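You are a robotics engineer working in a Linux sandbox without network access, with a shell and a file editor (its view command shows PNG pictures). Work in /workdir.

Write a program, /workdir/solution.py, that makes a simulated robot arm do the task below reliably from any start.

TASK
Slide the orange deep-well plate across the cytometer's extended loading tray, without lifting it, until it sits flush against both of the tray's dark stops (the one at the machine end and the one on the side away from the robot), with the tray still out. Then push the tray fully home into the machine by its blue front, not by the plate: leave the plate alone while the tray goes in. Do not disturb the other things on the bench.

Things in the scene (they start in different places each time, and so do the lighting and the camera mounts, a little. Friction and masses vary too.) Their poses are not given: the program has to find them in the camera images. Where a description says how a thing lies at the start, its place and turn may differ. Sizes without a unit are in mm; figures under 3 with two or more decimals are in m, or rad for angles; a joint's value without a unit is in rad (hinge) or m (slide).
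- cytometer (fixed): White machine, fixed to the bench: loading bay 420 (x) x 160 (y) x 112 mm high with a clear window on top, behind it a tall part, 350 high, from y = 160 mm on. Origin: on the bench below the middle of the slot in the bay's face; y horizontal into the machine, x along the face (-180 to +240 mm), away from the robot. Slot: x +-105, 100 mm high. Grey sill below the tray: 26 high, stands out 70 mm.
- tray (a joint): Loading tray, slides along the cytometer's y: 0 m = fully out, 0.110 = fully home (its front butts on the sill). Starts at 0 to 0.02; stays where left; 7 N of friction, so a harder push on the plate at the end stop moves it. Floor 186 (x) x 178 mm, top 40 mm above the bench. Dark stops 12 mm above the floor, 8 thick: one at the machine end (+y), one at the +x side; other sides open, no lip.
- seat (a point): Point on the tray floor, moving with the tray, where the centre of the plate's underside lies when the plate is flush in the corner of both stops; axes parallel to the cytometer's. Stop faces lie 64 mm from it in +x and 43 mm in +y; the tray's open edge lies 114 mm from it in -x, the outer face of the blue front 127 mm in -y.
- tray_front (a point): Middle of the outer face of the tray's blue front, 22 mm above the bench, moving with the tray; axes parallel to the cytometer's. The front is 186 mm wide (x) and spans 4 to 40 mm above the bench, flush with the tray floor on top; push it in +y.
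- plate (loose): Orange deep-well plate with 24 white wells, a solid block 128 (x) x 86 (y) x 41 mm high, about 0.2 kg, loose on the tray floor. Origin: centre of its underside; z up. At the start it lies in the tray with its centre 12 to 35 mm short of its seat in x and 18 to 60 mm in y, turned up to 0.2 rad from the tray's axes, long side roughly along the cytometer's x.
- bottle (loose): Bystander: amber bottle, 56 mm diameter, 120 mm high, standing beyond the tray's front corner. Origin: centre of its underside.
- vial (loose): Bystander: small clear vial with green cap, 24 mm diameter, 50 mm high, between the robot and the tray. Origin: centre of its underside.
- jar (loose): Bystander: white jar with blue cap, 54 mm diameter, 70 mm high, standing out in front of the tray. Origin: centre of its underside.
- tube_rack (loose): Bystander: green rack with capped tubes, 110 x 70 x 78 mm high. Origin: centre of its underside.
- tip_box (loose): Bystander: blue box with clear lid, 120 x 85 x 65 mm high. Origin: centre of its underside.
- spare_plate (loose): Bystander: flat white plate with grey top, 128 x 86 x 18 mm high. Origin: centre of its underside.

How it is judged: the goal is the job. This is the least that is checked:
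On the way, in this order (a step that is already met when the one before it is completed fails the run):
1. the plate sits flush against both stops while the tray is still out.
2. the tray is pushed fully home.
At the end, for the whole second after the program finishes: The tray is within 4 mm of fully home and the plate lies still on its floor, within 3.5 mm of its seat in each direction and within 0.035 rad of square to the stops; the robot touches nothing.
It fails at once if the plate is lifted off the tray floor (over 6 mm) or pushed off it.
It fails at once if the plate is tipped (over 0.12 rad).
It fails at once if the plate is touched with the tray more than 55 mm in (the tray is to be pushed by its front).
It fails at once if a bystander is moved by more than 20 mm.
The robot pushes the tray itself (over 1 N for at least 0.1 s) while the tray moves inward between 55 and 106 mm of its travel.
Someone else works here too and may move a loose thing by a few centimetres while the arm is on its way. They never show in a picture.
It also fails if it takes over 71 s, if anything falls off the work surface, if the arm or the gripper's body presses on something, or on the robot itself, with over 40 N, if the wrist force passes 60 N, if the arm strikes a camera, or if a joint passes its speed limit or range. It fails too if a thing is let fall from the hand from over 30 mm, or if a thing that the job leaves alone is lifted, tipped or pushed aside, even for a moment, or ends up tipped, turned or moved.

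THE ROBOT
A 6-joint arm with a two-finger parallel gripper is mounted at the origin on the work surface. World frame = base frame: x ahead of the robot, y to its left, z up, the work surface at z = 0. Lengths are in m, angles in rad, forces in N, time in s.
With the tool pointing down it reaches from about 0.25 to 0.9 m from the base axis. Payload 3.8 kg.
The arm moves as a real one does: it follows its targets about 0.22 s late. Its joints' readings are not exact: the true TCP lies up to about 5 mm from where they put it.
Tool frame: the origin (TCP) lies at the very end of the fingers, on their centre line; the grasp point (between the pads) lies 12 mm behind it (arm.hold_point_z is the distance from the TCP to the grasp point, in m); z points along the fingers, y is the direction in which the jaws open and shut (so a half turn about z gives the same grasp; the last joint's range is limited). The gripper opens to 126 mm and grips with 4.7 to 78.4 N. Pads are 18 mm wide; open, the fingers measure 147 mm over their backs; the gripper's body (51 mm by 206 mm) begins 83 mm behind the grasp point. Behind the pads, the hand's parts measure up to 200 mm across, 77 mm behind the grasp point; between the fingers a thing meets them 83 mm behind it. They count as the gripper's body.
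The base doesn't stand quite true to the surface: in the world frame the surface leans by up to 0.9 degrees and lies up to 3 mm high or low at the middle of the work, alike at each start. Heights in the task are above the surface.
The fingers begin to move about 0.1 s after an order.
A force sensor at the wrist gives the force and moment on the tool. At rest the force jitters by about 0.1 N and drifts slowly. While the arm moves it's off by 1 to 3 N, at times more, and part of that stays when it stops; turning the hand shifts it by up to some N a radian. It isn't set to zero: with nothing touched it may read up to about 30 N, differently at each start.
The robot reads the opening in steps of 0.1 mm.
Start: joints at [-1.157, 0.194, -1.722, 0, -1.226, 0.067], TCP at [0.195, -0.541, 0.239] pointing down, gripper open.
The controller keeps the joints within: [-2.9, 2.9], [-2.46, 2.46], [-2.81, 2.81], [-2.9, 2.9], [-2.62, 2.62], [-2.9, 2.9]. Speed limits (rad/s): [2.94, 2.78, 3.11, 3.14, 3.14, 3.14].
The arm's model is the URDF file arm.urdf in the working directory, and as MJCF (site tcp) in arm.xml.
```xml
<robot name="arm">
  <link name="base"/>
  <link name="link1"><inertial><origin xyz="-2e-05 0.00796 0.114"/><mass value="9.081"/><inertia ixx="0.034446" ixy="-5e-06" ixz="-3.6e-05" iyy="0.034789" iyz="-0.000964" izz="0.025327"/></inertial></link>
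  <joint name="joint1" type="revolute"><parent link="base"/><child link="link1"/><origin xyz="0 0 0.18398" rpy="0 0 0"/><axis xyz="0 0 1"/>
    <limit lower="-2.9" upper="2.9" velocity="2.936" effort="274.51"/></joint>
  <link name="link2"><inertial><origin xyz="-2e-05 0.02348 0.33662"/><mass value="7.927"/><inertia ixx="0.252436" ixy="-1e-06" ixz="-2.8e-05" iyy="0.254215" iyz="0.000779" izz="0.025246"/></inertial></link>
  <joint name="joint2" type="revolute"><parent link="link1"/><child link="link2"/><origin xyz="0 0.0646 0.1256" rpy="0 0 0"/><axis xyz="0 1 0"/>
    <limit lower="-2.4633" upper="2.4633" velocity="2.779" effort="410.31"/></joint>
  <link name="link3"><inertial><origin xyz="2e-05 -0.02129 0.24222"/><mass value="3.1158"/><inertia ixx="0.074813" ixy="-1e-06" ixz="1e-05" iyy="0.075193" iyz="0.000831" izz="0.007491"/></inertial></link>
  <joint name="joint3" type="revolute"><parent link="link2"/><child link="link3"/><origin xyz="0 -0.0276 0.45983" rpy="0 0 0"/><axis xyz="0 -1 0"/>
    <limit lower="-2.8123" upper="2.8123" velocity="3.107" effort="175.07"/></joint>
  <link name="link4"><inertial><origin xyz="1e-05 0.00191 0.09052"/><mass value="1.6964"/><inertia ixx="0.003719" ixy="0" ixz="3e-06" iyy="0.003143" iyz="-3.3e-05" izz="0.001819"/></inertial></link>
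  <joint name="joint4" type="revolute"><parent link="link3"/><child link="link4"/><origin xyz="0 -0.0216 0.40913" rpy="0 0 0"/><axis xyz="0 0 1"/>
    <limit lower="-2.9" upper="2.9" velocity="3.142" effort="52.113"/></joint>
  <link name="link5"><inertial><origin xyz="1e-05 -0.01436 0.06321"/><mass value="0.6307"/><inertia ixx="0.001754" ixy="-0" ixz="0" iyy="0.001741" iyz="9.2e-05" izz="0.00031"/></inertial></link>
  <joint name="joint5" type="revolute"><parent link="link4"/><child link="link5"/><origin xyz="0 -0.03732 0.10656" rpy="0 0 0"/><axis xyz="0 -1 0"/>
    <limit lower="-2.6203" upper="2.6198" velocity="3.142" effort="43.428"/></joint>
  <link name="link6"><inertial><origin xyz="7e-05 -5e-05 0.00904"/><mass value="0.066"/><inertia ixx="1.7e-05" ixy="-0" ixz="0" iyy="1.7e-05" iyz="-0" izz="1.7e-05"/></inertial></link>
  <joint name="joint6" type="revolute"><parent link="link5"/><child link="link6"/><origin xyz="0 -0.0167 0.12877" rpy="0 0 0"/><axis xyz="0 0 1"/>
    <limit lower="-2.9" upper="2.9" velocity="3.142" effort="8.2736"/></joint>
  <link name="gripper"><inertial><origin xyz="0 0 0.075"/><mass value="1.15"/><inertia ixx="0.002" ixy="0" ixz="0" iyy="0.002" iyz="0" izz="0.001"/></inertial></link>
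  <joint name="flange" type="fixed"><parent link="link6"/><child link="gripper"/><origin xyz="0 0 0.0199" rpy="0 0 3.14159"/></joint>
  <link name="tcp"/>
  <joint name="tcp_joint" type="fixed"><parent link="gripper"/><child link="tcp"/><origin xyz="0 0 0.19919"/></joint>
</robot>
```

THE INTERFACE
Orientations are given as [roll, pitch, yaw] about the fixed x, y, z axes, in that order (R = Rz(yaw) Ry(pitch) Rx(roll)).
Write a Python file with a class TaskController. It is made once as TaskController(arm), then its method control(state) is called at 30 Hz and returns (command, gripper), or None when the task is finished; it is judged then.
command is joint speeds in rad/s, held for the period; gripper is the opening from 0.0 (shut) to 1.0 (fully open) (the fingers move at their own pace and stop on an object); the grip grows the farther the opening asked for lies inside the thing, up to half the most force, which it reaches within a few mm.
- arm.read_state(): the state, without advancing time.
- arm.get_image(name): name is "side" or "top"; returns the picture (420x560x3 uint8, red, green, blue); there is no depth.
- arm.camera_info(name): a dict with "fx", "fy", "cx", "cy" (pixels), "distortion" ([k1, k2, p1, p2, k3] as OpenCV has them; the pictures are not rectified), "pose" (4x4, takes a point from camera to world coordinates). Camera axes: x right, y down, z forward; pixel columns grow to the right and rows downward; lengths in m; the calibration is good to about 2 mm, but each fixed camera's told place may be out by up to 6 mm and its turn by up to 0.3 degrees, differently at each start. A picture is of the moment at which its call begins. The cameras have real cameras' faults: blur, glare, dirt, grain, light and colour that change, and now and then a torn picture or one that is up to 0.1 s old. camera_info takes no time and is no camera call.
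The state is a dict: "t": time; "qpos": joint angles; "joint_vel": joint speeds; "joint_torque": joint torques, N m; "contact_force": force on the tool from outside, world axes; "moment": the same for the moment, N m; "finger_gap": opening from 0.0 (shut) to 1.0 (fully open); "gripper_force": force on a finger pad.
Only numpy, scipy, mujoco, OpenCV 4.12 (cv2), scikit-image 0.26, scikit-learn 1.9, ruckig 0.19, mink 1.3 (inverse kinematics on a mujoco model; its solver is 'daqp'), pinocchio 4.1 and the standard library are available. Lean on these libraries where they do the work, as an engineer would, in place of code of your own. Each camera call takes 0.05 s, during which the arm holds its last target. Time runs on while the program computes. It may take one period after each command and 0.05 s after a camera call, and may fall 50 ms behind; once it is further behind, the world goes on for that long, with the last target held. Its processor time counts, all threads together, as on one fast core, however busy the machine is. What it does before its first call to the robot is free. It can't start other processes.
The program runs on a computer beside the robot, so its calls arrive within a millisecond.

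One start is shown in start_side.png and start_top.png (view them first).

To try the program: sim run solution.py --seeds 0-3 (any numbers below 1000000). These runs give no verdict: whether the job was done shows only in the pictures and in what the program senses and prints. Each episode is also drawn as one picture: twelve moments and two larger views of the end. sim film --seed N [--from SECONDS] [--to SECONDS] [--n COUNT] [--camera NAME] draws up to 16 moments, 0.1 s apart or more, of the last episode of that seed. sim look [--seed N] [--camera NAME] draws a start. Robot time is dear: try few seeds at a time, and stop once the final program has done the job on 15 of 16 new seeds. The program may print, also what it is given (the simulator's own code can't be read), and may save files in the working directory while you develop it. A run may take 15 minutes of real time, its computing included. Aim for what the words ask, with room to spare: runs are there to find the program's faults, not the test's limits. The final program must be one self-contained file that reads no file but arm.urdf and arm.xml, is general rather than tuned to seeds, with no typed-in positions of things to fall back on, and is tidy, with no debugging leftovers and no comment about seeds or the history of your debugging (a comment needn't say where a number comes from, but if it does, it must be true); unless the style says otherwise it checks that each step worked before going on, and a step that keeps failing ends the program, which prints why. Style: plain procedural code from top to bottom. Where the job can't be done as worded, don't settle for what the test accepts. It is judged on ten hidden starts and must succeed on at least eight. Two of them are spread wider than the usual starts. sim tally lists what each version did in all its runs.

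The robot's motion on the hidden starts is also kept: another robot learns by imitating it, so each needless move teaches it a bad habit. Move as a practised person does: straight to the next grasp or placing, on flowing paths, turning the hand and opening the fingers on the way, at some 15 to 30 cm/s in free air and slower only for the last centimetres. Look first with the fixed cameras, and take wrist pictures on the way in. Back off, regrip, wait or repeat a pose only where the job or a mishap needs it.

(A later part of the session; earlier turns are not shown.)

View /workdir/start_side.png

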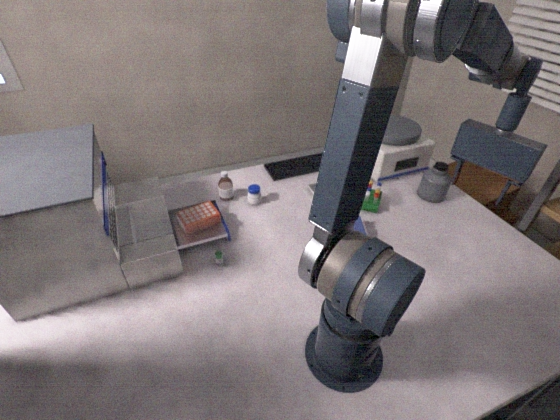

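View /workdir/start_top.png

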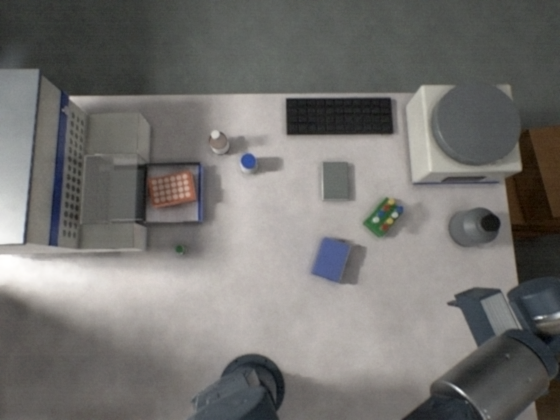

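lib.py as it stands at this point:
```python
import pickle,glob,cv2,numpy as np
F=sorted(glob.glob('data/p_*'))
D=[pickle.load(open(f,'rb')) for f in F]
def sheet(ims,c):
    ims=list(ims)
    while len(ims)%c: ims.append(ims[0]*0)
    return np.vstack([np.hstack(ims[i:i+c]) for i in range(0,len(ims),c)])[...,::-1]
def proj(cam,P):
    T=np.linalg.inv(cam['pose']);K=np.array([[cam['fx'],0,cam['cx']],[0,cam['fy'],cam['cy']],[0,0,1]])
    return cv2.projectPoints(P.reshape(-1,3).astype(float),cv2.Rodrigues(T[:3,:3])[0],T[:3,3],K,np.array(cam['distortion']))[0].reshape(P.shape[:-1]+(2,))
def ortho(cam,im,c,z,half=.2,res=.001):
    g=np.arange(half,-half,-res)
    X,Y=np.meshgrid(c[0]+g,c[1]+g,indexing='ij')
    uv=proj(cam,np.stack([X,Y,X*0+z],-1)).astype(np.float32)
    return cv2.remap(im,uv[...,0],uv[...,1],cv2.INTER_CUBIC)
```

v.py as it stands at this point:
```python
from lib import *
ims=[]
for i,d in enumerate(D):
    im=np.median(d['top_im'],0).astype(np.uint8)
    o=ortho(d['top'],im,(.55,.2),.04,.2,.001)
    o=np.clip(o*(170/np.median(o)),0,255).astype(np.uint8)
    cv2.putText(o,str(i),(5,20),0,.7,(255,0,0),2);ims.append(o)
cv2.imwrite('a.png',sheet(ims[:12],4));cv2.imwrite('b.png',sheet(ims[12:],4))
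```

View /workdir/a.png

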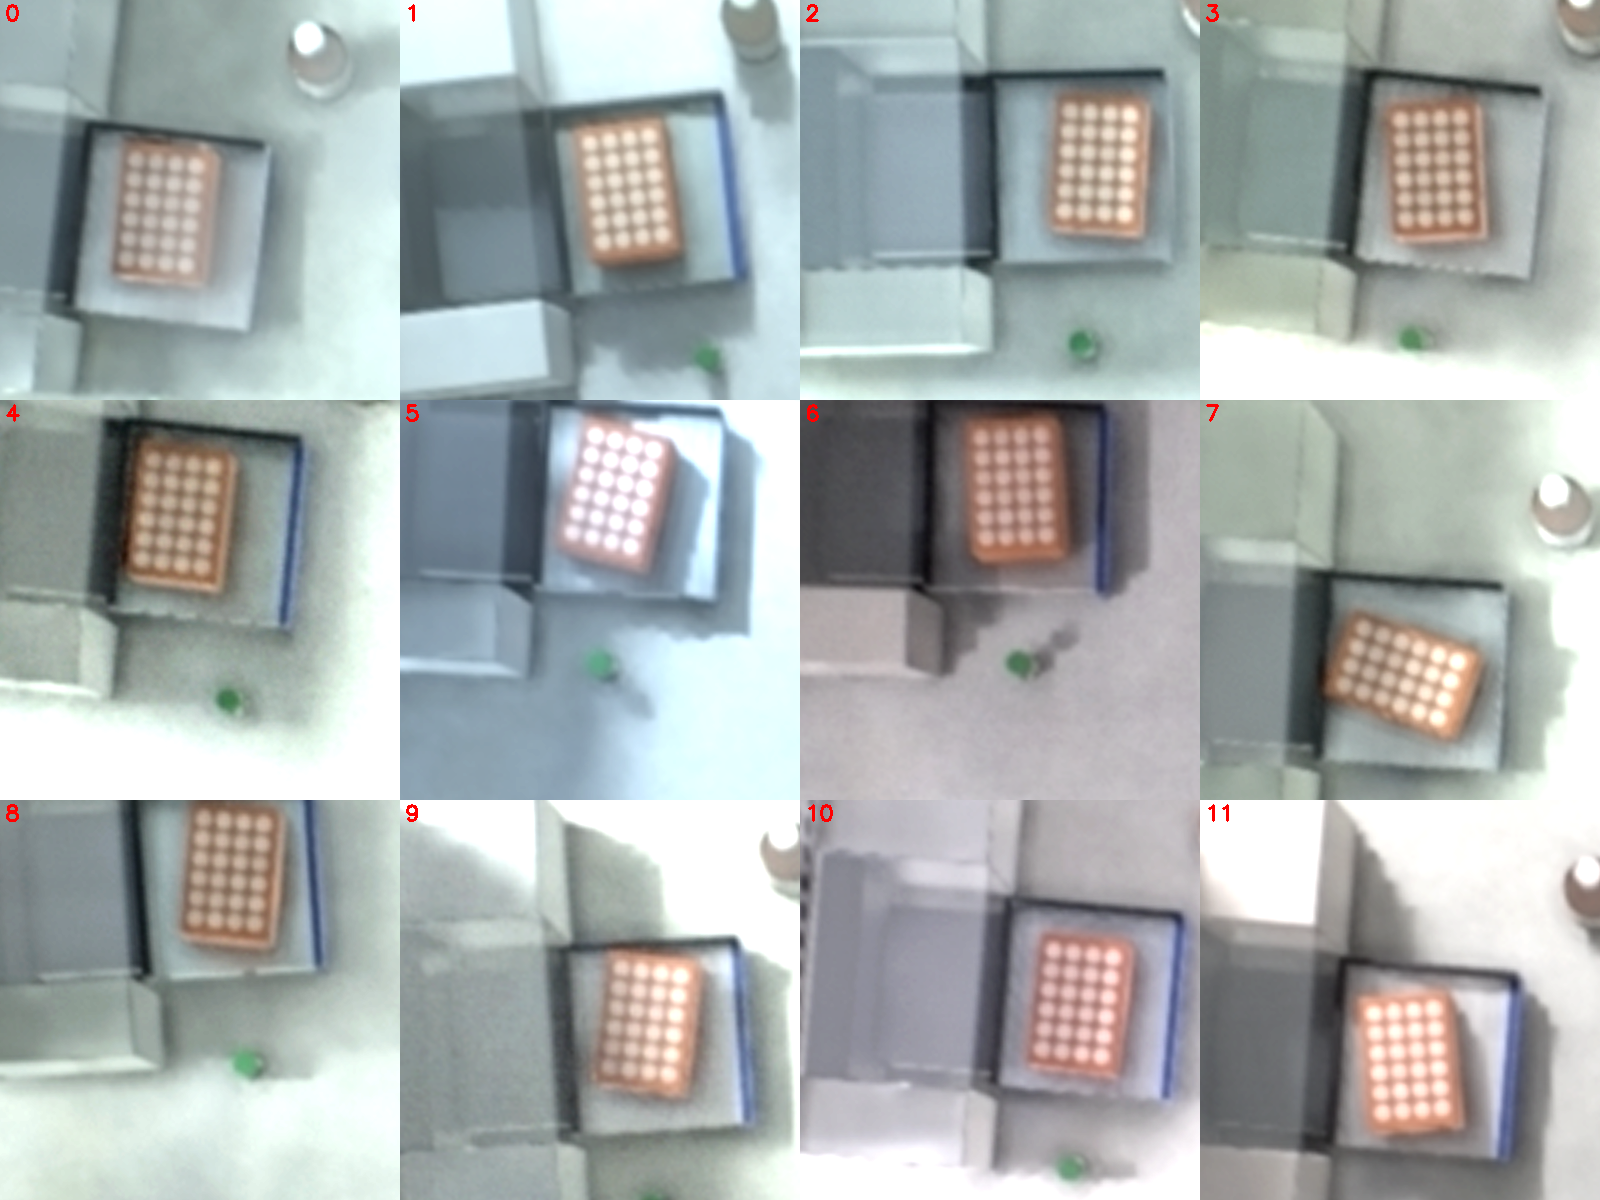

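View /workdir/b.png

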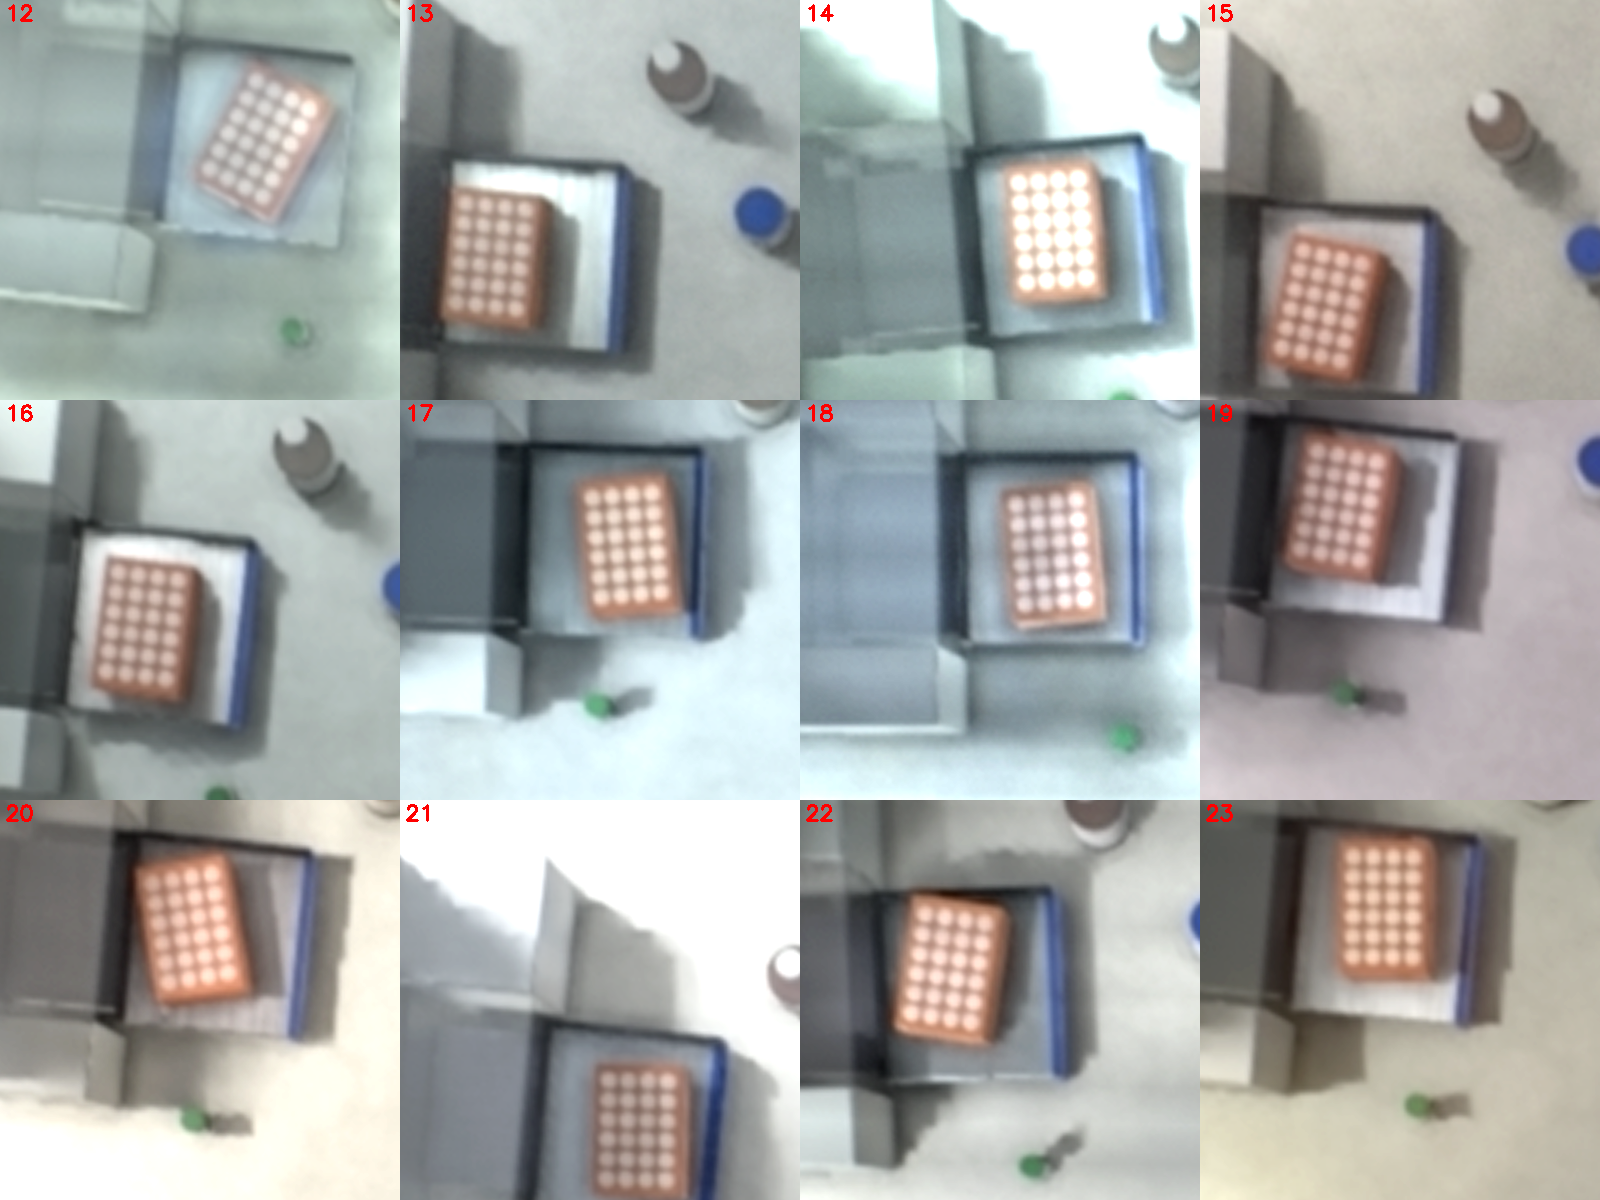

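```bash
cd /workdir; cat > v.py <<'E'
from lib import *
ims=[]
for i in (0,1,5,7,12,13):
    d=D[i]
    for n in ('top','side'):
        im=np.mean(d[n+'_im'],0).astype(np.uint8)
        uv=proj(d[n],np.array([[.57,.21,.04]]))[0].astype(int)
        o=im[uv[1]-60:uv[1]+60,uv[0]-60:uv[0]+60]
        o=cv2.resize(o,None,fx=4,fy=4,interpolation=cv2.INTER_CUBIC)
        o=np.clip(o*(150/np.median(o)),0,255).astype(np.uint8)
        cv2.putText(o,str(i),(5,20),0,.7,(255,0,0),2);ims.append(o)
cv2.imwrite('a.png',sheet(ims,4))
d=D[7]
cv2.imwrite('b.png',sheet([cv2.resize(np.mean(d['side_im'],0).astype(np.uint8)[80:240,410:560],None,fx=4,fy=4,interpolation=cv2.INTER_CUBIC),cv2.resize(np.mean(d['top_im'],0).astype(np.uint8)[260:420,410:560],None,fx=4,fy=4,interpolation=cv2.INTER_CUBIC)],2))
E
python v.py
```

View /workdir/a.png

View /workdir/b.png

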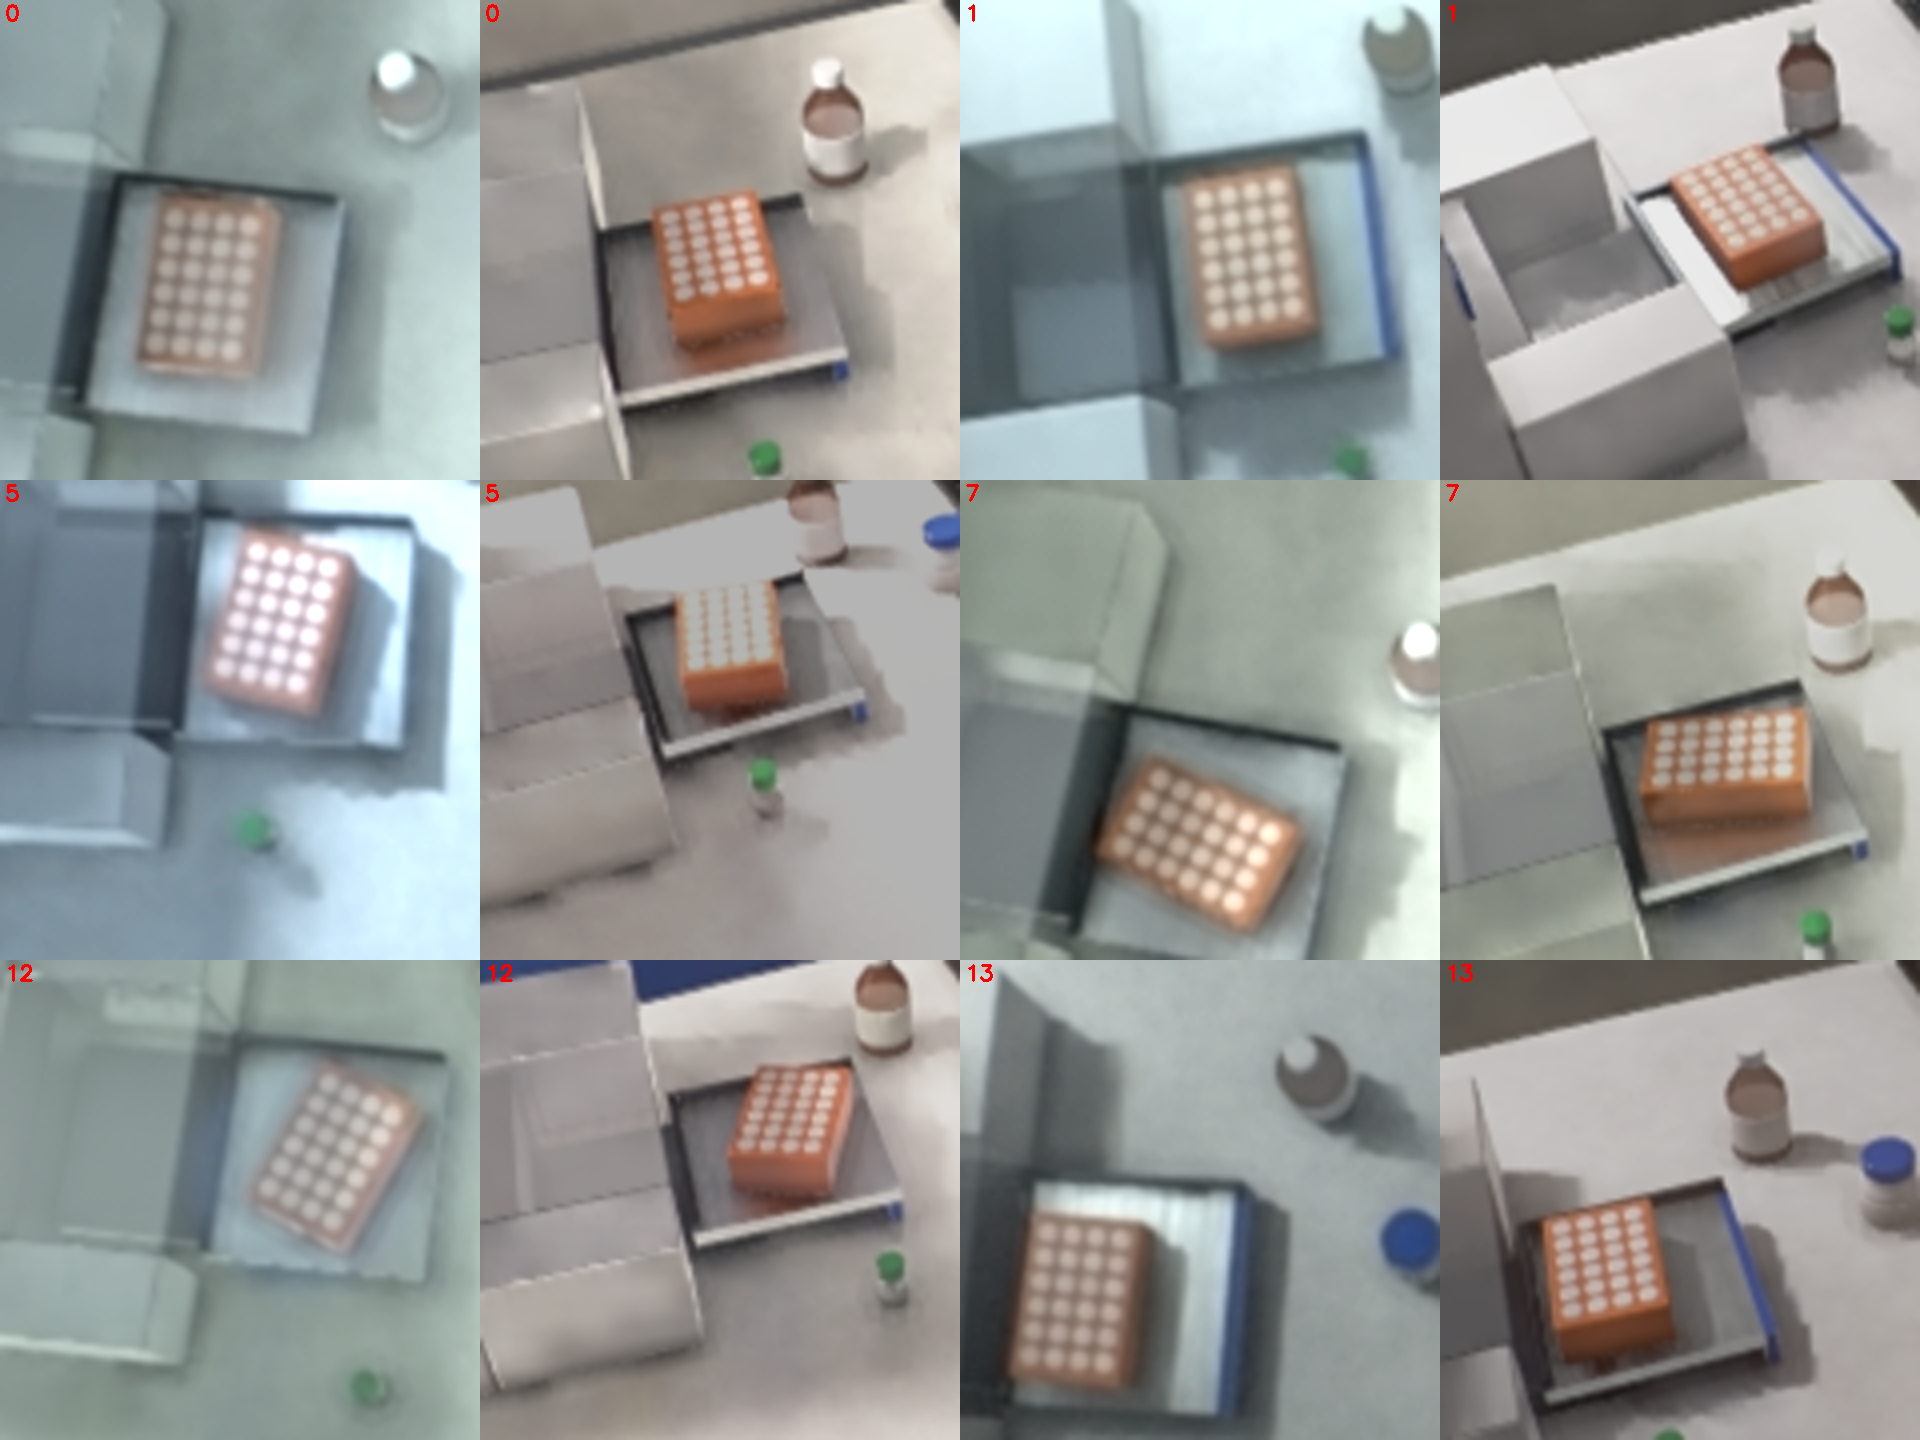

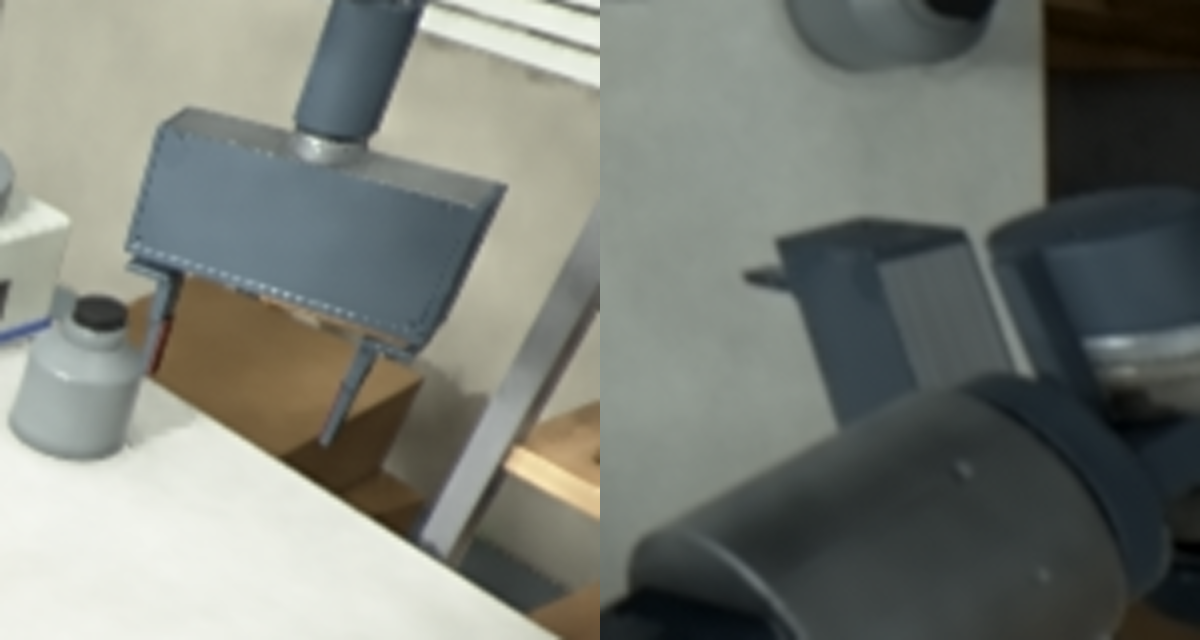

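```bash
cd /workdir; cat > per.py <<'E'
import numpy as np, cv2, itertools
from scipy.optimize import minimize
FLOOR=.04; TOP=.081
def make_view(cam, ims):
    K=np.array([[cam['fx'],0,cam['cx']],[0,cam['fy'],cam['cy']],[0,0,1]])
    im=np.median(ims,0).astype(np.float32)
    m=cv2.initUndistortRectifyMap(K,np.array(cam['distortion']),None,K,(560,420),cv2.CV_32FC1)
    im=cv2.remap(im,*m,cv2.INTER_CUBIC)
    return dict(P=K@np.linalg.inv(cam['pose'])[:3], log=np.log(np.maximum(im,0)+10), rgb=im)
def pixels(P,poses,pts):
    poses=np.atleast_2d(poses); c,s=np.cos(poses[:,2]),np.sin(poses[:,2])
    T=np.tile(np.eye(4),(len(poses),1,1));T[:,0,0]=c;T[:,0,1]=-s;T[:,1,0]=s;T[:,1,1]=c;T[:,:2,3]=poses[:,:2]
    h=(P@T).astype(np.float32)@np.c_[pts,np.ones(len(pts))].T.astype(np.float32)
    return h[:,0]/h[:,2],h[:,1]/h[:,2]
def sample(img,P,poses,pts):
    return cv2.remap(img,*pixels(P,poses,pts),cv2.INTER_LINEAR,borderMode=cv2.BORDER_REPLICATE)
def grid(*a): return np.stack(np.meshgrid(*a,indexing='ij'),-1).reshape(-1,len(a))
def orange_spot(v):
    L=cv2.GaussianBlur(v['log'],(0,0),1.5)
    o=L[...,0]-L[...,1]
    xy=grid(np.arange(.2,.9,.005),np.arange(-.6,.6,.005))
    im=sample(o,v['P'],[0,0,0],np.c_[xy,np.full(len(xy),TOP)][:32000]) if 0 else None
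    u,w=pixels(v['P'],[0,0,0],np.c_[xy,np.full(len(xy),TOP)])
    im=cv2.remap(o,u.reshape(140,-1),w.reshape(140,-1),cv2.INTER_LINEAR)
    s=cv2.blur(im,(17,17))-cv2.blur(im,(45,45))
    return xy[s.argmax()],s.max()
def plate_model(px=.0195,py=.0195):
    p=grid(np.arange(-.0615,.062,.003),np.arange(-.0405,.041,.003))
    w=grid((np.arange(6)-2.5)*px,(np.arange(4)-1.5)*py)
    d=np.linalg.norm(p[:,None]-w,axis=2).min(1)
    t=1/(1+np.exp((d-.0075)/.0015)); t-=t.mean(); t/=np.linalg.norm(t)
    return np.c_[p,np.full(len(p),TOP)],t
def ncc(img,P,poses,m):
    s=sample(img,P,poses,m[0]); s=s-s.mean(1,keepdims=True)
    return s@m[1]/(np.linalg.norm(s,axis=1)+1e-6)
def polish(f,p,step=(.002,.002,.02)):
    r=minimize(lambda x:-f(x)[0],p,method='Nelder-Mead',options=dict(initial_simplex=np.vstack([p,p+np.diag(step)]),xatol=2e-4,fatol=1e-3))
    return r.x,-r.fun
def find_plate(v,c,m):
    img=np.ascontiguousarray(v['log'][...,1])
    poses=grid(c[0]+np.arange(-.024,.025,.004),c[1]+np.arange(-.024,.025,.004),np.arange(-np.pi/2,np.pi/2,.08))
    s=ncc(img,v['P'],poses,(m[0][::5],m[1][::5]))
    return polish(lambda p:ncc(img,v['P'],p,m),poses[s.argmax()])
E
cat > v.py <<'E'
from lib import *; from per import *; import time
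np.set_printoptions(precision=4,suppress=True,linewidth=150)
m=plate_model();R=[];A={'top':[],'side':[]}
for i,d in enumerate(D):
    V={n:make_view(d[n],d[n+'_im'][:3]) for n in ('top','side')}
    t=time.time();c,s=orange_spot(V['top'])
    r={n:find_plate(V[n],c,m) for n in V}
    print(i,c,round(s,2),*r['top'],(r['side'][0]-r['top'][0])*1000,round(r['side'][1],2),round(time.time()-t,2))
    R.append(r)
    for n in V:
        g=grid(np.arange(-.08,.08,.0005),np.arange(-.08,.08,.0005));u,w=pixels(V[n]['P'],r[n][0],np.c_[g,np.full(len(g),TOP)])
        A[n].append(cv2.remap(V[n]['rgb'],u.reshape(320,320),w.reshape(320,320),1))
    if i<6:
      for n in V:
        f=lambda x:-ncc(np.ascontiguousarray(V[n]['log'][...,1]),V[n]['P'],x[:3],plate_model(*x[3:]))[0]
        x0=np.r_[r[n][0],.0195,.0195]
        print('   ',minimize(f,x0,method='Nelder-Mead',options=dict(initial_simplex=np.vstack([x0,x0+np.eye(5)*.0005]),xatol=1e-5)).x[3:]*1000)
pickle.dump(R,open('R.pkl','wb'))
cv2.imwrite('a.png',sheet([cv2.resize(np.mean(A[n],0),None,fx=2,fy=2).astype(np.uint8) for n in A],2))
E
python v.py
```

View /workdir/a.png

```text
0 [0.555 0.22 ] 0.12 [ 0.5302  0.227  -0.0988] 0.7231443556509388 [ 8.6356 -4.3786 -5.    ] 0.64 1.63
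    [19.0336 18.785 ]
    [19.9204 18.7277]
1 [0.525 0.16 ] 0.16 [0.5527 0.1656 0.1295] 0.9083636265371952 [  -13.8614   -32.227  -1575.4485] 0.56 0.16
    [19.0659 18.8094]
    [18.0489 19.6226]
2 [0.555 0.095] 0.15 [ 0.5783  0.0965 -0.0548] 0.8608794772612977 [ 5.8222  0.5357 -8.3051] 0.82 0.22
    [19.0114 19.0643]
    [19.2074 19.077 ]
3 [0.55  0.155] 0.14 [0.5722 0.1583 0.0452] 0.9304761156647069 [ 0.5704  1.8792 -0.9037] 0.84 0.09
    [19.0305 18.8006]
    [19.0717 18.7491]
4 [0.6  0.21] 0.16 [ 0.6257  0.2124 -0.1138] 0.8867584870835595 [-11.2849   5.0453 -10.2764] 0.58 0.2
    [19.0154 18.9824]
    [19.1192 19.0909]
5 [0.62  0.175] 0.15 [ 0.647   0.1781 -0.2344] 0.8598103951456779 [ 7.9838 -0.8184  0.7602] 0.7 0.08
    [18.9928 18.7248]
    [19.2326 18.843 ]
6 [0.62  0.165] 0.16 [0.6333 0.1759 0.0458] 0.6687470221186397 [16.1436 -0.211  -9.4353] 0.63 0.08
7 [0.46  0.165] 0.15 [0.4706 0.1888 1.2308] 0.6144261801194781 [ -0.3384 -12.3832  -9.6956] 0.6 0.08
8 [0.64 0.16] 0.17 [ 0.6478  0.1642 -0.0876] 0.7762728274101979 [19.4865 -8.15    0.3905] 0.84 0.33
9 [0.495 0.14 ] 0.15 [ 0.5218  0.1465 -0.1206] 0.6380721530934151 [-14.2614   5.717   -3.3559] 0.6 0.31
10 [0.515 0.11 ] 0.16 [ 0.5399  0.1152 -0.1149] 0.8737426844180844 [-0.8055  6.7443 -1.3743] 0.86 0.12
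11 [0.455 0.175] 0.16 [0.484  0.1833 0.0825] 0.9169478867976432 [  -15.7484   -17.5294 -1573.3631] 0.58 0.12
12 [0.61  0.115] 0.1 [ 0.601   0.1326 -0.4857] 0.7724468484431198 [18.9685 -1.1236 -4.1855] 0.77 0.11
13 [0.465 0.285] 0.14 [ 0.4885  0.2957 -0.0961] 0.8221631682342473 [-5.2598 -4.6038 -7.1746] 0.91 0.51
14 [0.49 0.13] 0.17 [0.5135 0.1398 0.0773] 0.9020135864506916 [ 6.7559 -5.4287 -6.5512] 0.86 0.08
15 [0.41  0.255] 0.16 [ 0.421   0.2691 -0.2144] 0.4810833666455334 [   8.3303  -19.154  1572.5167] 0.44 0.08
16 [0.49 0.24] 0.17 [ 0.5171  0.2467 -0.1272] 0.8349389069757518 [-2.2809 -2.6568 -0.154 ] 0.9 0.09
17 [0.57 0.16] 0.18 [0.5959 0.1652 0.0867] 0.9122909125175988 [-4.0474 -9.5779 -5.783 ] 0.58 0.24
18 [0.565 0.135] 0.16 [0.5889 0.1422 0.0853] 0.7270314609740576 [  -10.1121    -0.7682 -1586.9037] 0.54 0.26
19 [0.61 0.24] 0.13 [ 0.6338  0.2488 -0.1705] 0.810992856285073 [-4.8544 -1.3717 -1.1692] 0.48 0.16
20 [0.58  0.185] 0.15 [0.5934 0.1974 0.1606] 0.46621932226149077 [ 4.5654 -6.8309 -8.231 ] 0.72 0.19
21 [0.395 0.145] 0.15 [ 0.4168  0.1538 -0.0195] 0.8469742074920604 [ 0.2868  3.5876 -9.0311] 0.88 0.08
22 [0.605 0.225] 0.16 [0.5919 0.2381 1.4403] 0.3641622750736328 [    1.7393    -1.246  -1584.9652] 0.71 0.09
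23 [0.665 0.195] 0.12 [0.652  0.208  1.5593] 0.3989287789203038 [   -5.8271     2.8241 -1567.1397] 0.64 0.19
```

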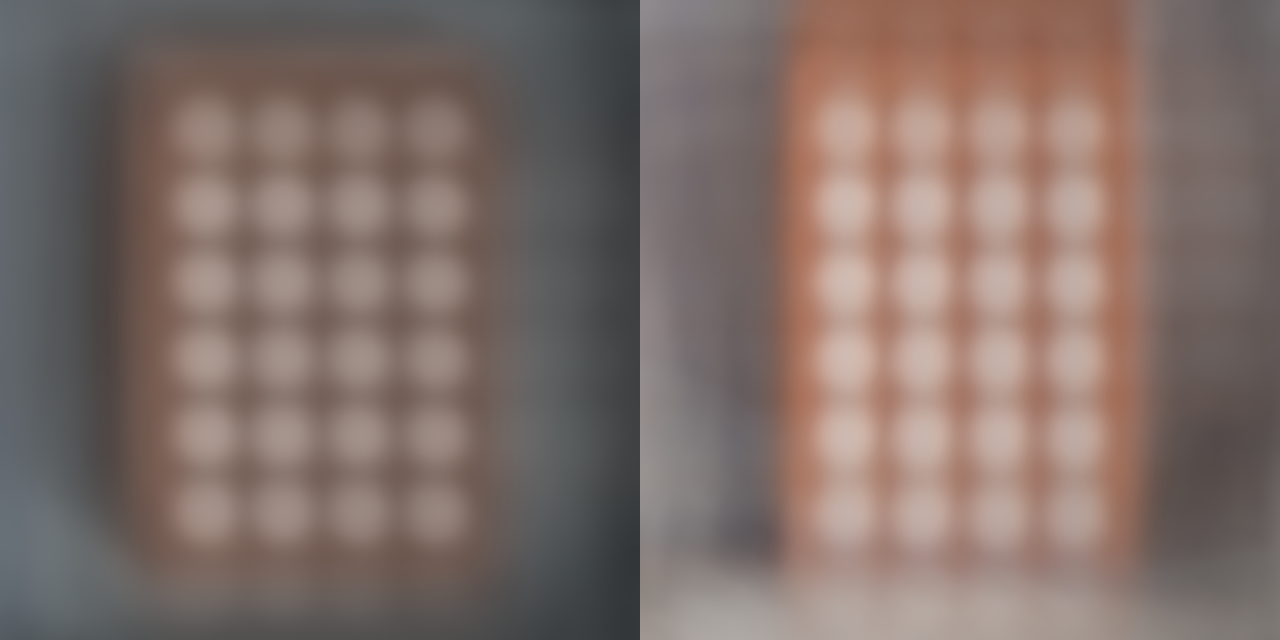

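```bash
cd /workdir; cat >> per.py <<'E'
def rectify(img,P,pose,z,xs,ys):
    u,w=pixels(P,pose,grid(xs,ys,[z]))
    return cv2.remap(img,u.reshape(len(xs),-1),w.reshape(len(xs),-1),cv2.INTER_LINEAR,borderMode=cv2.BORDER_REPLICATE)
CELL=.002
PX=np.arange(-31,32)*CELL; PY=np.arange(-20,21)*CELL
def wells():
    w=grid((np.arange(6)-2.5)*.019,(np.arange(4)-1.5)*.019)
    d=np.linalg.norm(grid(PX,PY)[:,None]-w,axis=2).min(1)
    return (1/(1+np.exp((d-.0075)/.0015))).reshape(len(PX),-1).astype(np.float32)
W=wells()
def rot(a): return np.array([[np.cos(a),-np.sin(a)],[np.sin(a),np.cos(a)]])
def find_plate(v,c,yaws=np.arange(-np.pi/2,np.pi/2,.08),n=22):
    img=np.ascontiguousarray(v['log'][...,1]); o=v['log'][...,0]-v['log'][...,1]
    xs=np.arange(-31-n,32+n)*CELL;ys=np.arange(-20-n,21+n)*CELL
    best=(-9,)
    for a in yaws:
        p=np.r_[c,a]
        s=cv2.matchTemplate(rectify(img,v['P'],p,TOP,xs,ys),W,cv2.TM_CCOEFF_NORMED)
        i=np.unravel_index(s.argmax(),s.shape)
        if s[i]>best[0]: best=(s[i],np.r_[c+rot(a)@((np.array(i)-n)*CELL),a])
    f=lambda p:cv2.matchTemplate(rectify(img,v['P'],p,TOP,PX,PY),W,cv2.TM_CCOEFF_NORMED)[0]
    return polish(f,best[1])
E
cat > v.py <<'E'
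from lib import *; from per import *; import time
np.set_printoptions(precision=4,suppress=True,linewidth=150)
R=[]
for i,d in enumerate(D):
    V={n:make_view(d[n],d[n+'_im'][:3]) for n in ('top','side')}
    t=time.process_time();c,s=orange_spot(V['top'])
    r={n:find_plate(V[n],c) for n in V}
    print(i,c,round(s,2),*r['top'],(r['side'][0]-r['top'][0])*1000,round(r['side'][1],2),round(time.process_time()-t,2))
    R.append(r)
e=np.array([r['side'][0]-r['top'][0] for r in R])*1000;print(e.mean(0),e.std(0))
pickle.dump(R,open('R.pkl','wb'))
E
export OMP_NUM_THREADS=1 OPENBLAS_NUM_THREADS=1; python v.py
```

```text
0 [0.555 0.22 ] 0.12 [ 0.5302  0.227  -0.0968] 0.7399676442146301 [-11.3228  -2.3849  -4.9726] 0.79 0.76
1 [0.525 0.16 ] 0.16 [0.5527 0.1656 0.1291] 0.9321566820144653 [  2.5061 -11.6925  -6.2659] 0.79 0.7
2 [0.555 0.095] 0.15 [ 0.5783  0.0965 -0.0559] 0.8810896873474121 [ 5.8101  0.576  -5.9177] 0.83 0.75
3 [0.55  0.155] 0.14 [0.5722 0.1583 0.0451] 0.9594380259513855 [ 0.443   1.9537 -1.5042] 0.87 0.76
4 [0.6  0.21] 0.16 [ 0.6257  0.2125 -0.116 ] 0.9116293787956238 [ 8.2072  2.4685 -7.8218] 0.81 0.74
5 [0.62  0.175] 0.15 [ 0.6471  0.178  -0.2352] 0.8859120607376099 [ 7.7251 -0.7439  3.0459] 0.7 0.8
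6 [0.62  0.165] 0.16 [0.652  0.1771 0.0478] 0.9436346888542175 [ 16.8071  -0.5636 -14.3687] 0.87 0.75
7 [0.46  0.165] 0.15 [0.4706 0.1887 1.2316] 0.6230297088623047 [ 6.3252  5.7918 -3.3669] 0.67 0.71
8 [0.64 0.16] 0.17 [ 0.667   0.1625 -0.0872] 0.939995288848877 [ 0.2443 -6.3119 -2.3389] 0.85 0.79
9 [0.495 0.14 ] 0.15 [ 0.5218  0.1464 -0.1193] 0.6538917422294617 [-14.5566   5.8719  -0.7353] 0.61 0.76
10 [0.515 0.11 ] 0.16 [ 0.5399  0.1152 -0.1168] 0.8911932706832886 [-0.8723  6.7595 -0.259 ] 0.87 0.76
11 [0.455 0.175] 0.16 [0.484  0.1832 0.0818] 0.941685140132904 [2.1563 3.4984 1.8093] 0.92 0.81
12 [0.61  0.115] 0.1 [ 0.6009  0.1326 -0.4866] 0.7917635440826416 [19.1453 -1.141  -3.0802] 0.77 0.81
13 [0.465 0.285] 0.14 [ 0.4885  0.2958 -0.0953] 0.8437560200691223 [-5.1968 -4.7127 -6.6665] 0.92 0.77
14 [0.49 0.13] 0.17 [0.5135 0.1398 0.0786] 0.9309819340705872 [ 6.7244 -5.4244 -7.0728] 0.86 0.75
15 [0.41  0.255] 0.16 [ 0.4403  0.2654 -0.2175] 0.9282139539718628 [12.7132  0.6049  1.7753] 0.91 0.75
16 [0.49 0.24] 0.17 [ 0.5171  0.2468 -0.1262] 0.8696913719177246 [-2.2623 -2.6791 -2.2116] 0.92 0.73
17 [0.57 0.16] 0.18 [0.5958 0.1652 0.0867] 0.9433153867721558 [14.5279 -7.9668 -5.3975] 0.86 0.78
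18 [0.565 0.135] 0.16 [0.5888 0.1422 0.086 ] 0.7361478209495544 [ 9.671   0.8647 -5.7205] 0.71 0.78
19 [0.61 0.24] 0.13 [ 0.6337  0.2487 -0.1712] 0.8389073610305786 [13.1356 -4.7045 -6.2877] 0.8 0.79
20 [0.58  0.185] 0.15 [0.6119 0.1999 0.1563] 0.7762917876243591 [-13.9322  -9.4371  -4.8979] 0.74 0.79
21 [0.395 0.145] 0.15 [ 0.4168  0.1538 -0.0214] 0.8709954023361206 [ 0.3476  3.6165 -7.602 ] 0.89 0.76
22 [0.605 0.225] 0.16 [ 0.5721  0.2402 -0.1431] 0.9219622015953064 [ 1.7352 -0.4942  1.1152] 0.9 0.8
23 [0.665 0.195] 0.12 [ 0.6323  0.2075 -0.0076] 0.9477578401565552 [-5.6664  3.6092  0.9493] 0.87 0.78
[ 3.1006 -0.9434 -3.658 ] [8.9363 4.8313 3.9531]
```

```bash
cd /workdir; cat >> per.py <<'E'
cv2.setNumThreads(1)
def hp(a,s): return a-cv2.GaussianBlur(a,(0,0),s)
WO=-cv2.GaussianBlur(W,(0,0),2.0)
def prep(v):
    L=v['log']
    g=hp(np.ascontiguousarray(L[...,1]),2.0)
    v['dots']=g/np.sqrt(cv2.GaussianBlur(g*g,(0,0),3)+.02**2)
    v['orange']=cv2.GaussianBlur(L[...,0]-L[...,1],(0,0),.8)
WD=hp(W,3.2)
def warp(img,P,pose,z,xs,ys):
    c,s=np.cos(pose[2]),np.sin(pose[2])
    A=np.array([[-s,c,0],[c,s,0],[0,0,0],[0,0,0]])*CELL
    A[:,2]=[*(pose[:2]+rot(pose[2])@[xs[0],ys[0]]),z,1]
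    return cv2.warpPerspective(img,P@A,(len(ys),len(xs)),flags=cv2.INTER_LINEAR|cv2.WARP_INVERSE_MAP,borderMode=cv2.BORDER_REPLICATE)
def pscore(v,p,n):
    xs=np.arange(-31-n,32+n)*CELL;ys=np.arange(-20-n,21+n)*CELL
    return [cv2.matchTemplate(warp(v[k],v['P'],p,TOP,xs,ys),T,cv2.TM_CCOEFF_NORMED) for k,T in (('dots',WD),('orange',WO))]
def find_plate(v,c,yaws=np.arange(-np.pi/2,np.pi/2,.1),n=24):
    prep(v)
    best=(-9,)
    for a in yaws:
        s=sum(pscore(v,np.r_[c,a],n))
        i=np.unravel_index(s.argmax(),s.shape)
        if s[i]>best[0]: best=(s[i],np.r_[c+rot(a)@((np.array(i)-n)*CELL),a])
    p,s=polish(lambda p:pscore(v,p,0)[0][0],best[1])
    v['s']=np.ravel(pscore(v,p,0))
    return p,s
E
sed -i "s/round(r\['side'\]\[1\],2)/V['top']['s'],V['side']['s']/" v.py
export OMP_NUM_THREADS=1 OPENBLAS_NUM_THREADS=1; python v.py
```

```text
0 [0.555 0.22 ] 0.12 [ 0.5302  0.2274 -0.1004] 0.9284356832504272 [-11.4168  -2.4087   1.9188] [0.9284 0.6993] [0.8809 0.7846] 1.31
1 [0.525 0.16 ] 0.16 [0.5523 0.1654 0.1285] 0.9157962799072266 [  2.9232 -11.5421  -9.1593] [0.9158 0.7787] [0.7582 0.631 ] 1.26
2 [0.555 0.095] 0.15 [ 0.5786  0.0968 -0.0566] 0.9500077366828918 [ 5.2643  0.4698 -4.2402] [0.95   0.7951] [0.8389 0.7547] 1.18
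3 [0.55  0.155] 0.14 [0.5722 0.1582 0.047 ] 0.9511019587516785 [ 0.3818  1.9883 -3.6176] [0.9511 0.8124] [0.8717 0.7949] 1.18
4 [0.6  0.21] 0.16 [ 0.626   0.213  -0.1192] 0.8621760606765747 [ 7.7014  1.9084 -2.2744] [0.8622 0.8595] [0.8558 0.5652] 1.33
5 [0.62  0.175] 0.15 [ 0.6469  0.178  -0.2374] 0.9140060544013977 [ 7.0455 -0.6071  4.5261] [0.914  0.6804] [0.5759 0.66  ] 1.44
6 [0.62  0.165] 0.16 [0.6523 0.1768 0.0497] 0.8905273079872131 [ 16.238   -0.5258 -11.3162] [0.8905 0.8787] [0.8059 0.7506] 1.28
7 [0.46  0.165] 0.15 [0.4707 0.1894 1.233 ] 0.9226583242416382 [ 6.218   5.3563 -9.4164] [0.9227 0.8605] [0.8398 0.8657] 1.25
8 [0.64 0.16] 0.17 [ 0.6672  0.1626 -0.0896] 0.9457889795303345 [ 0.0408 -6.4537  2.0291] [0.9458 0.7273] [0.8494 0.7201] 1.36
9 [0.495 0.14 ] 0.15 [ 0.5215  0.147  -0.124 ] 0.8997784852981567 [-13.8454   5.481    6.2021] [0.8998 0.7667] [0.8352 0.6544] 1.36
10 [0.515 0.11 ] 0.16 [ 0.54    0.1155 -0.1151] 0.9481455683708191 [-1.0235  6.6306 -0.5718] [0.9481 0.8705] [0.8849 0.8494] 1.43
11 [0.455 0.175] 0.16 [0.4838 0.183  0.0822] 0.9350386261940002 [2.4262 3.4385 1.7197] [0.935  0.8928] [0.8625 0.8233] 1.32
12 [0.61  0.115] 0.1 [ 0.601   0.1328 -0.4868] 0.9414579272270203 [18.5741 -0.7327 -1.3091] [0.9415 0.4793] [0.8311 0.7638] 1.3
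13 [0.465 0.285] 0.14 [ 0.4887  0.296  -0.0964] 0.8063538074493408 [-5.7144 -5.01   -3.9315] [0.8064 0.6099] [0.8387 0.8665] 1.4
14 [0.49 0.13] 0.17 [0.5136 0.1399 0.0769] 0.918608546257019 [ 6.4774 -5.4702 -3.9507] [0.9186 0.8127] [0.8389 0.7625] 1.35
15 [0.41  0.255] 0.16 [ 0.4399  0.2651 -0.2189] 0.8967195153236389 [12.8046  0.7811  5.1419] [0.8967 0.8072] [0.8607 0.9079] 1.42
16 [0.49 0.24] 0.17 [ 0.5172  0.2463 -0.1256] 0.8882135152816772 [-2.8264 -2.4255  0.0149] [0.8882 0.5764] [0.8528 0.8343] 1.42
17 [0.57 0.16] 0.18 [0.5959 0.1652 0.0896] 0.9274091720581055 [14.4492 -7.9088 -5.7783] [0.9274 0.8354] [0.7961 0.7964] 1.32
18 [0.565 0.135] 0.16 [0.5891 0.1425 0.0859] 0.9367080926895142 [ 9.2957  0.8156 -5.0439] [0.9367 0.7794] [0.8013 0.7777] 1.4
19 [0.61 0.24] 0.13 [ 0.634   0.2494 -0.1757] 0.8776494264602661 [12.6876 -5.0085 -2.9438] [0.8776 0.8889] [0.7892 0.7893] 1.33
20 [0.58  0.185] 0.15 [0.6121 0.2007 0.1607] 0.800731360912323 [-13.9276  -9.6127  -6.4403] [0.8007 0.919 ] [0.7722 0.7546] 1.24
21 [0.395 0.145] 0.15 [ 0.4168  0.1541 -0.0218] 0.9474174380302429 [ 0.1404  3.5456 -7.1734] [0.9474 0.7725] [0.8737 0.8745] 1.5
22 [0.605 0.225] 0.16 [ 0.5723  0.24   -0.142 ] 0.8143230676651001 [ 1.4858 -0.3824 -0.135 ] [0.8143 0.8909] [0.838  0.7754] 1.44
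23 [0.665 0.195] 0.12 [ 0.6325  0.2073 -0.0076] 0.9104064106941223 [-6.2677  3.6203  6.1154] [0.9104 0.8954] [0.8066 0.7803] 1.54
[ 2.8805 -1.0022 -2.0681] [8.8051 4.779  4.8361]
```

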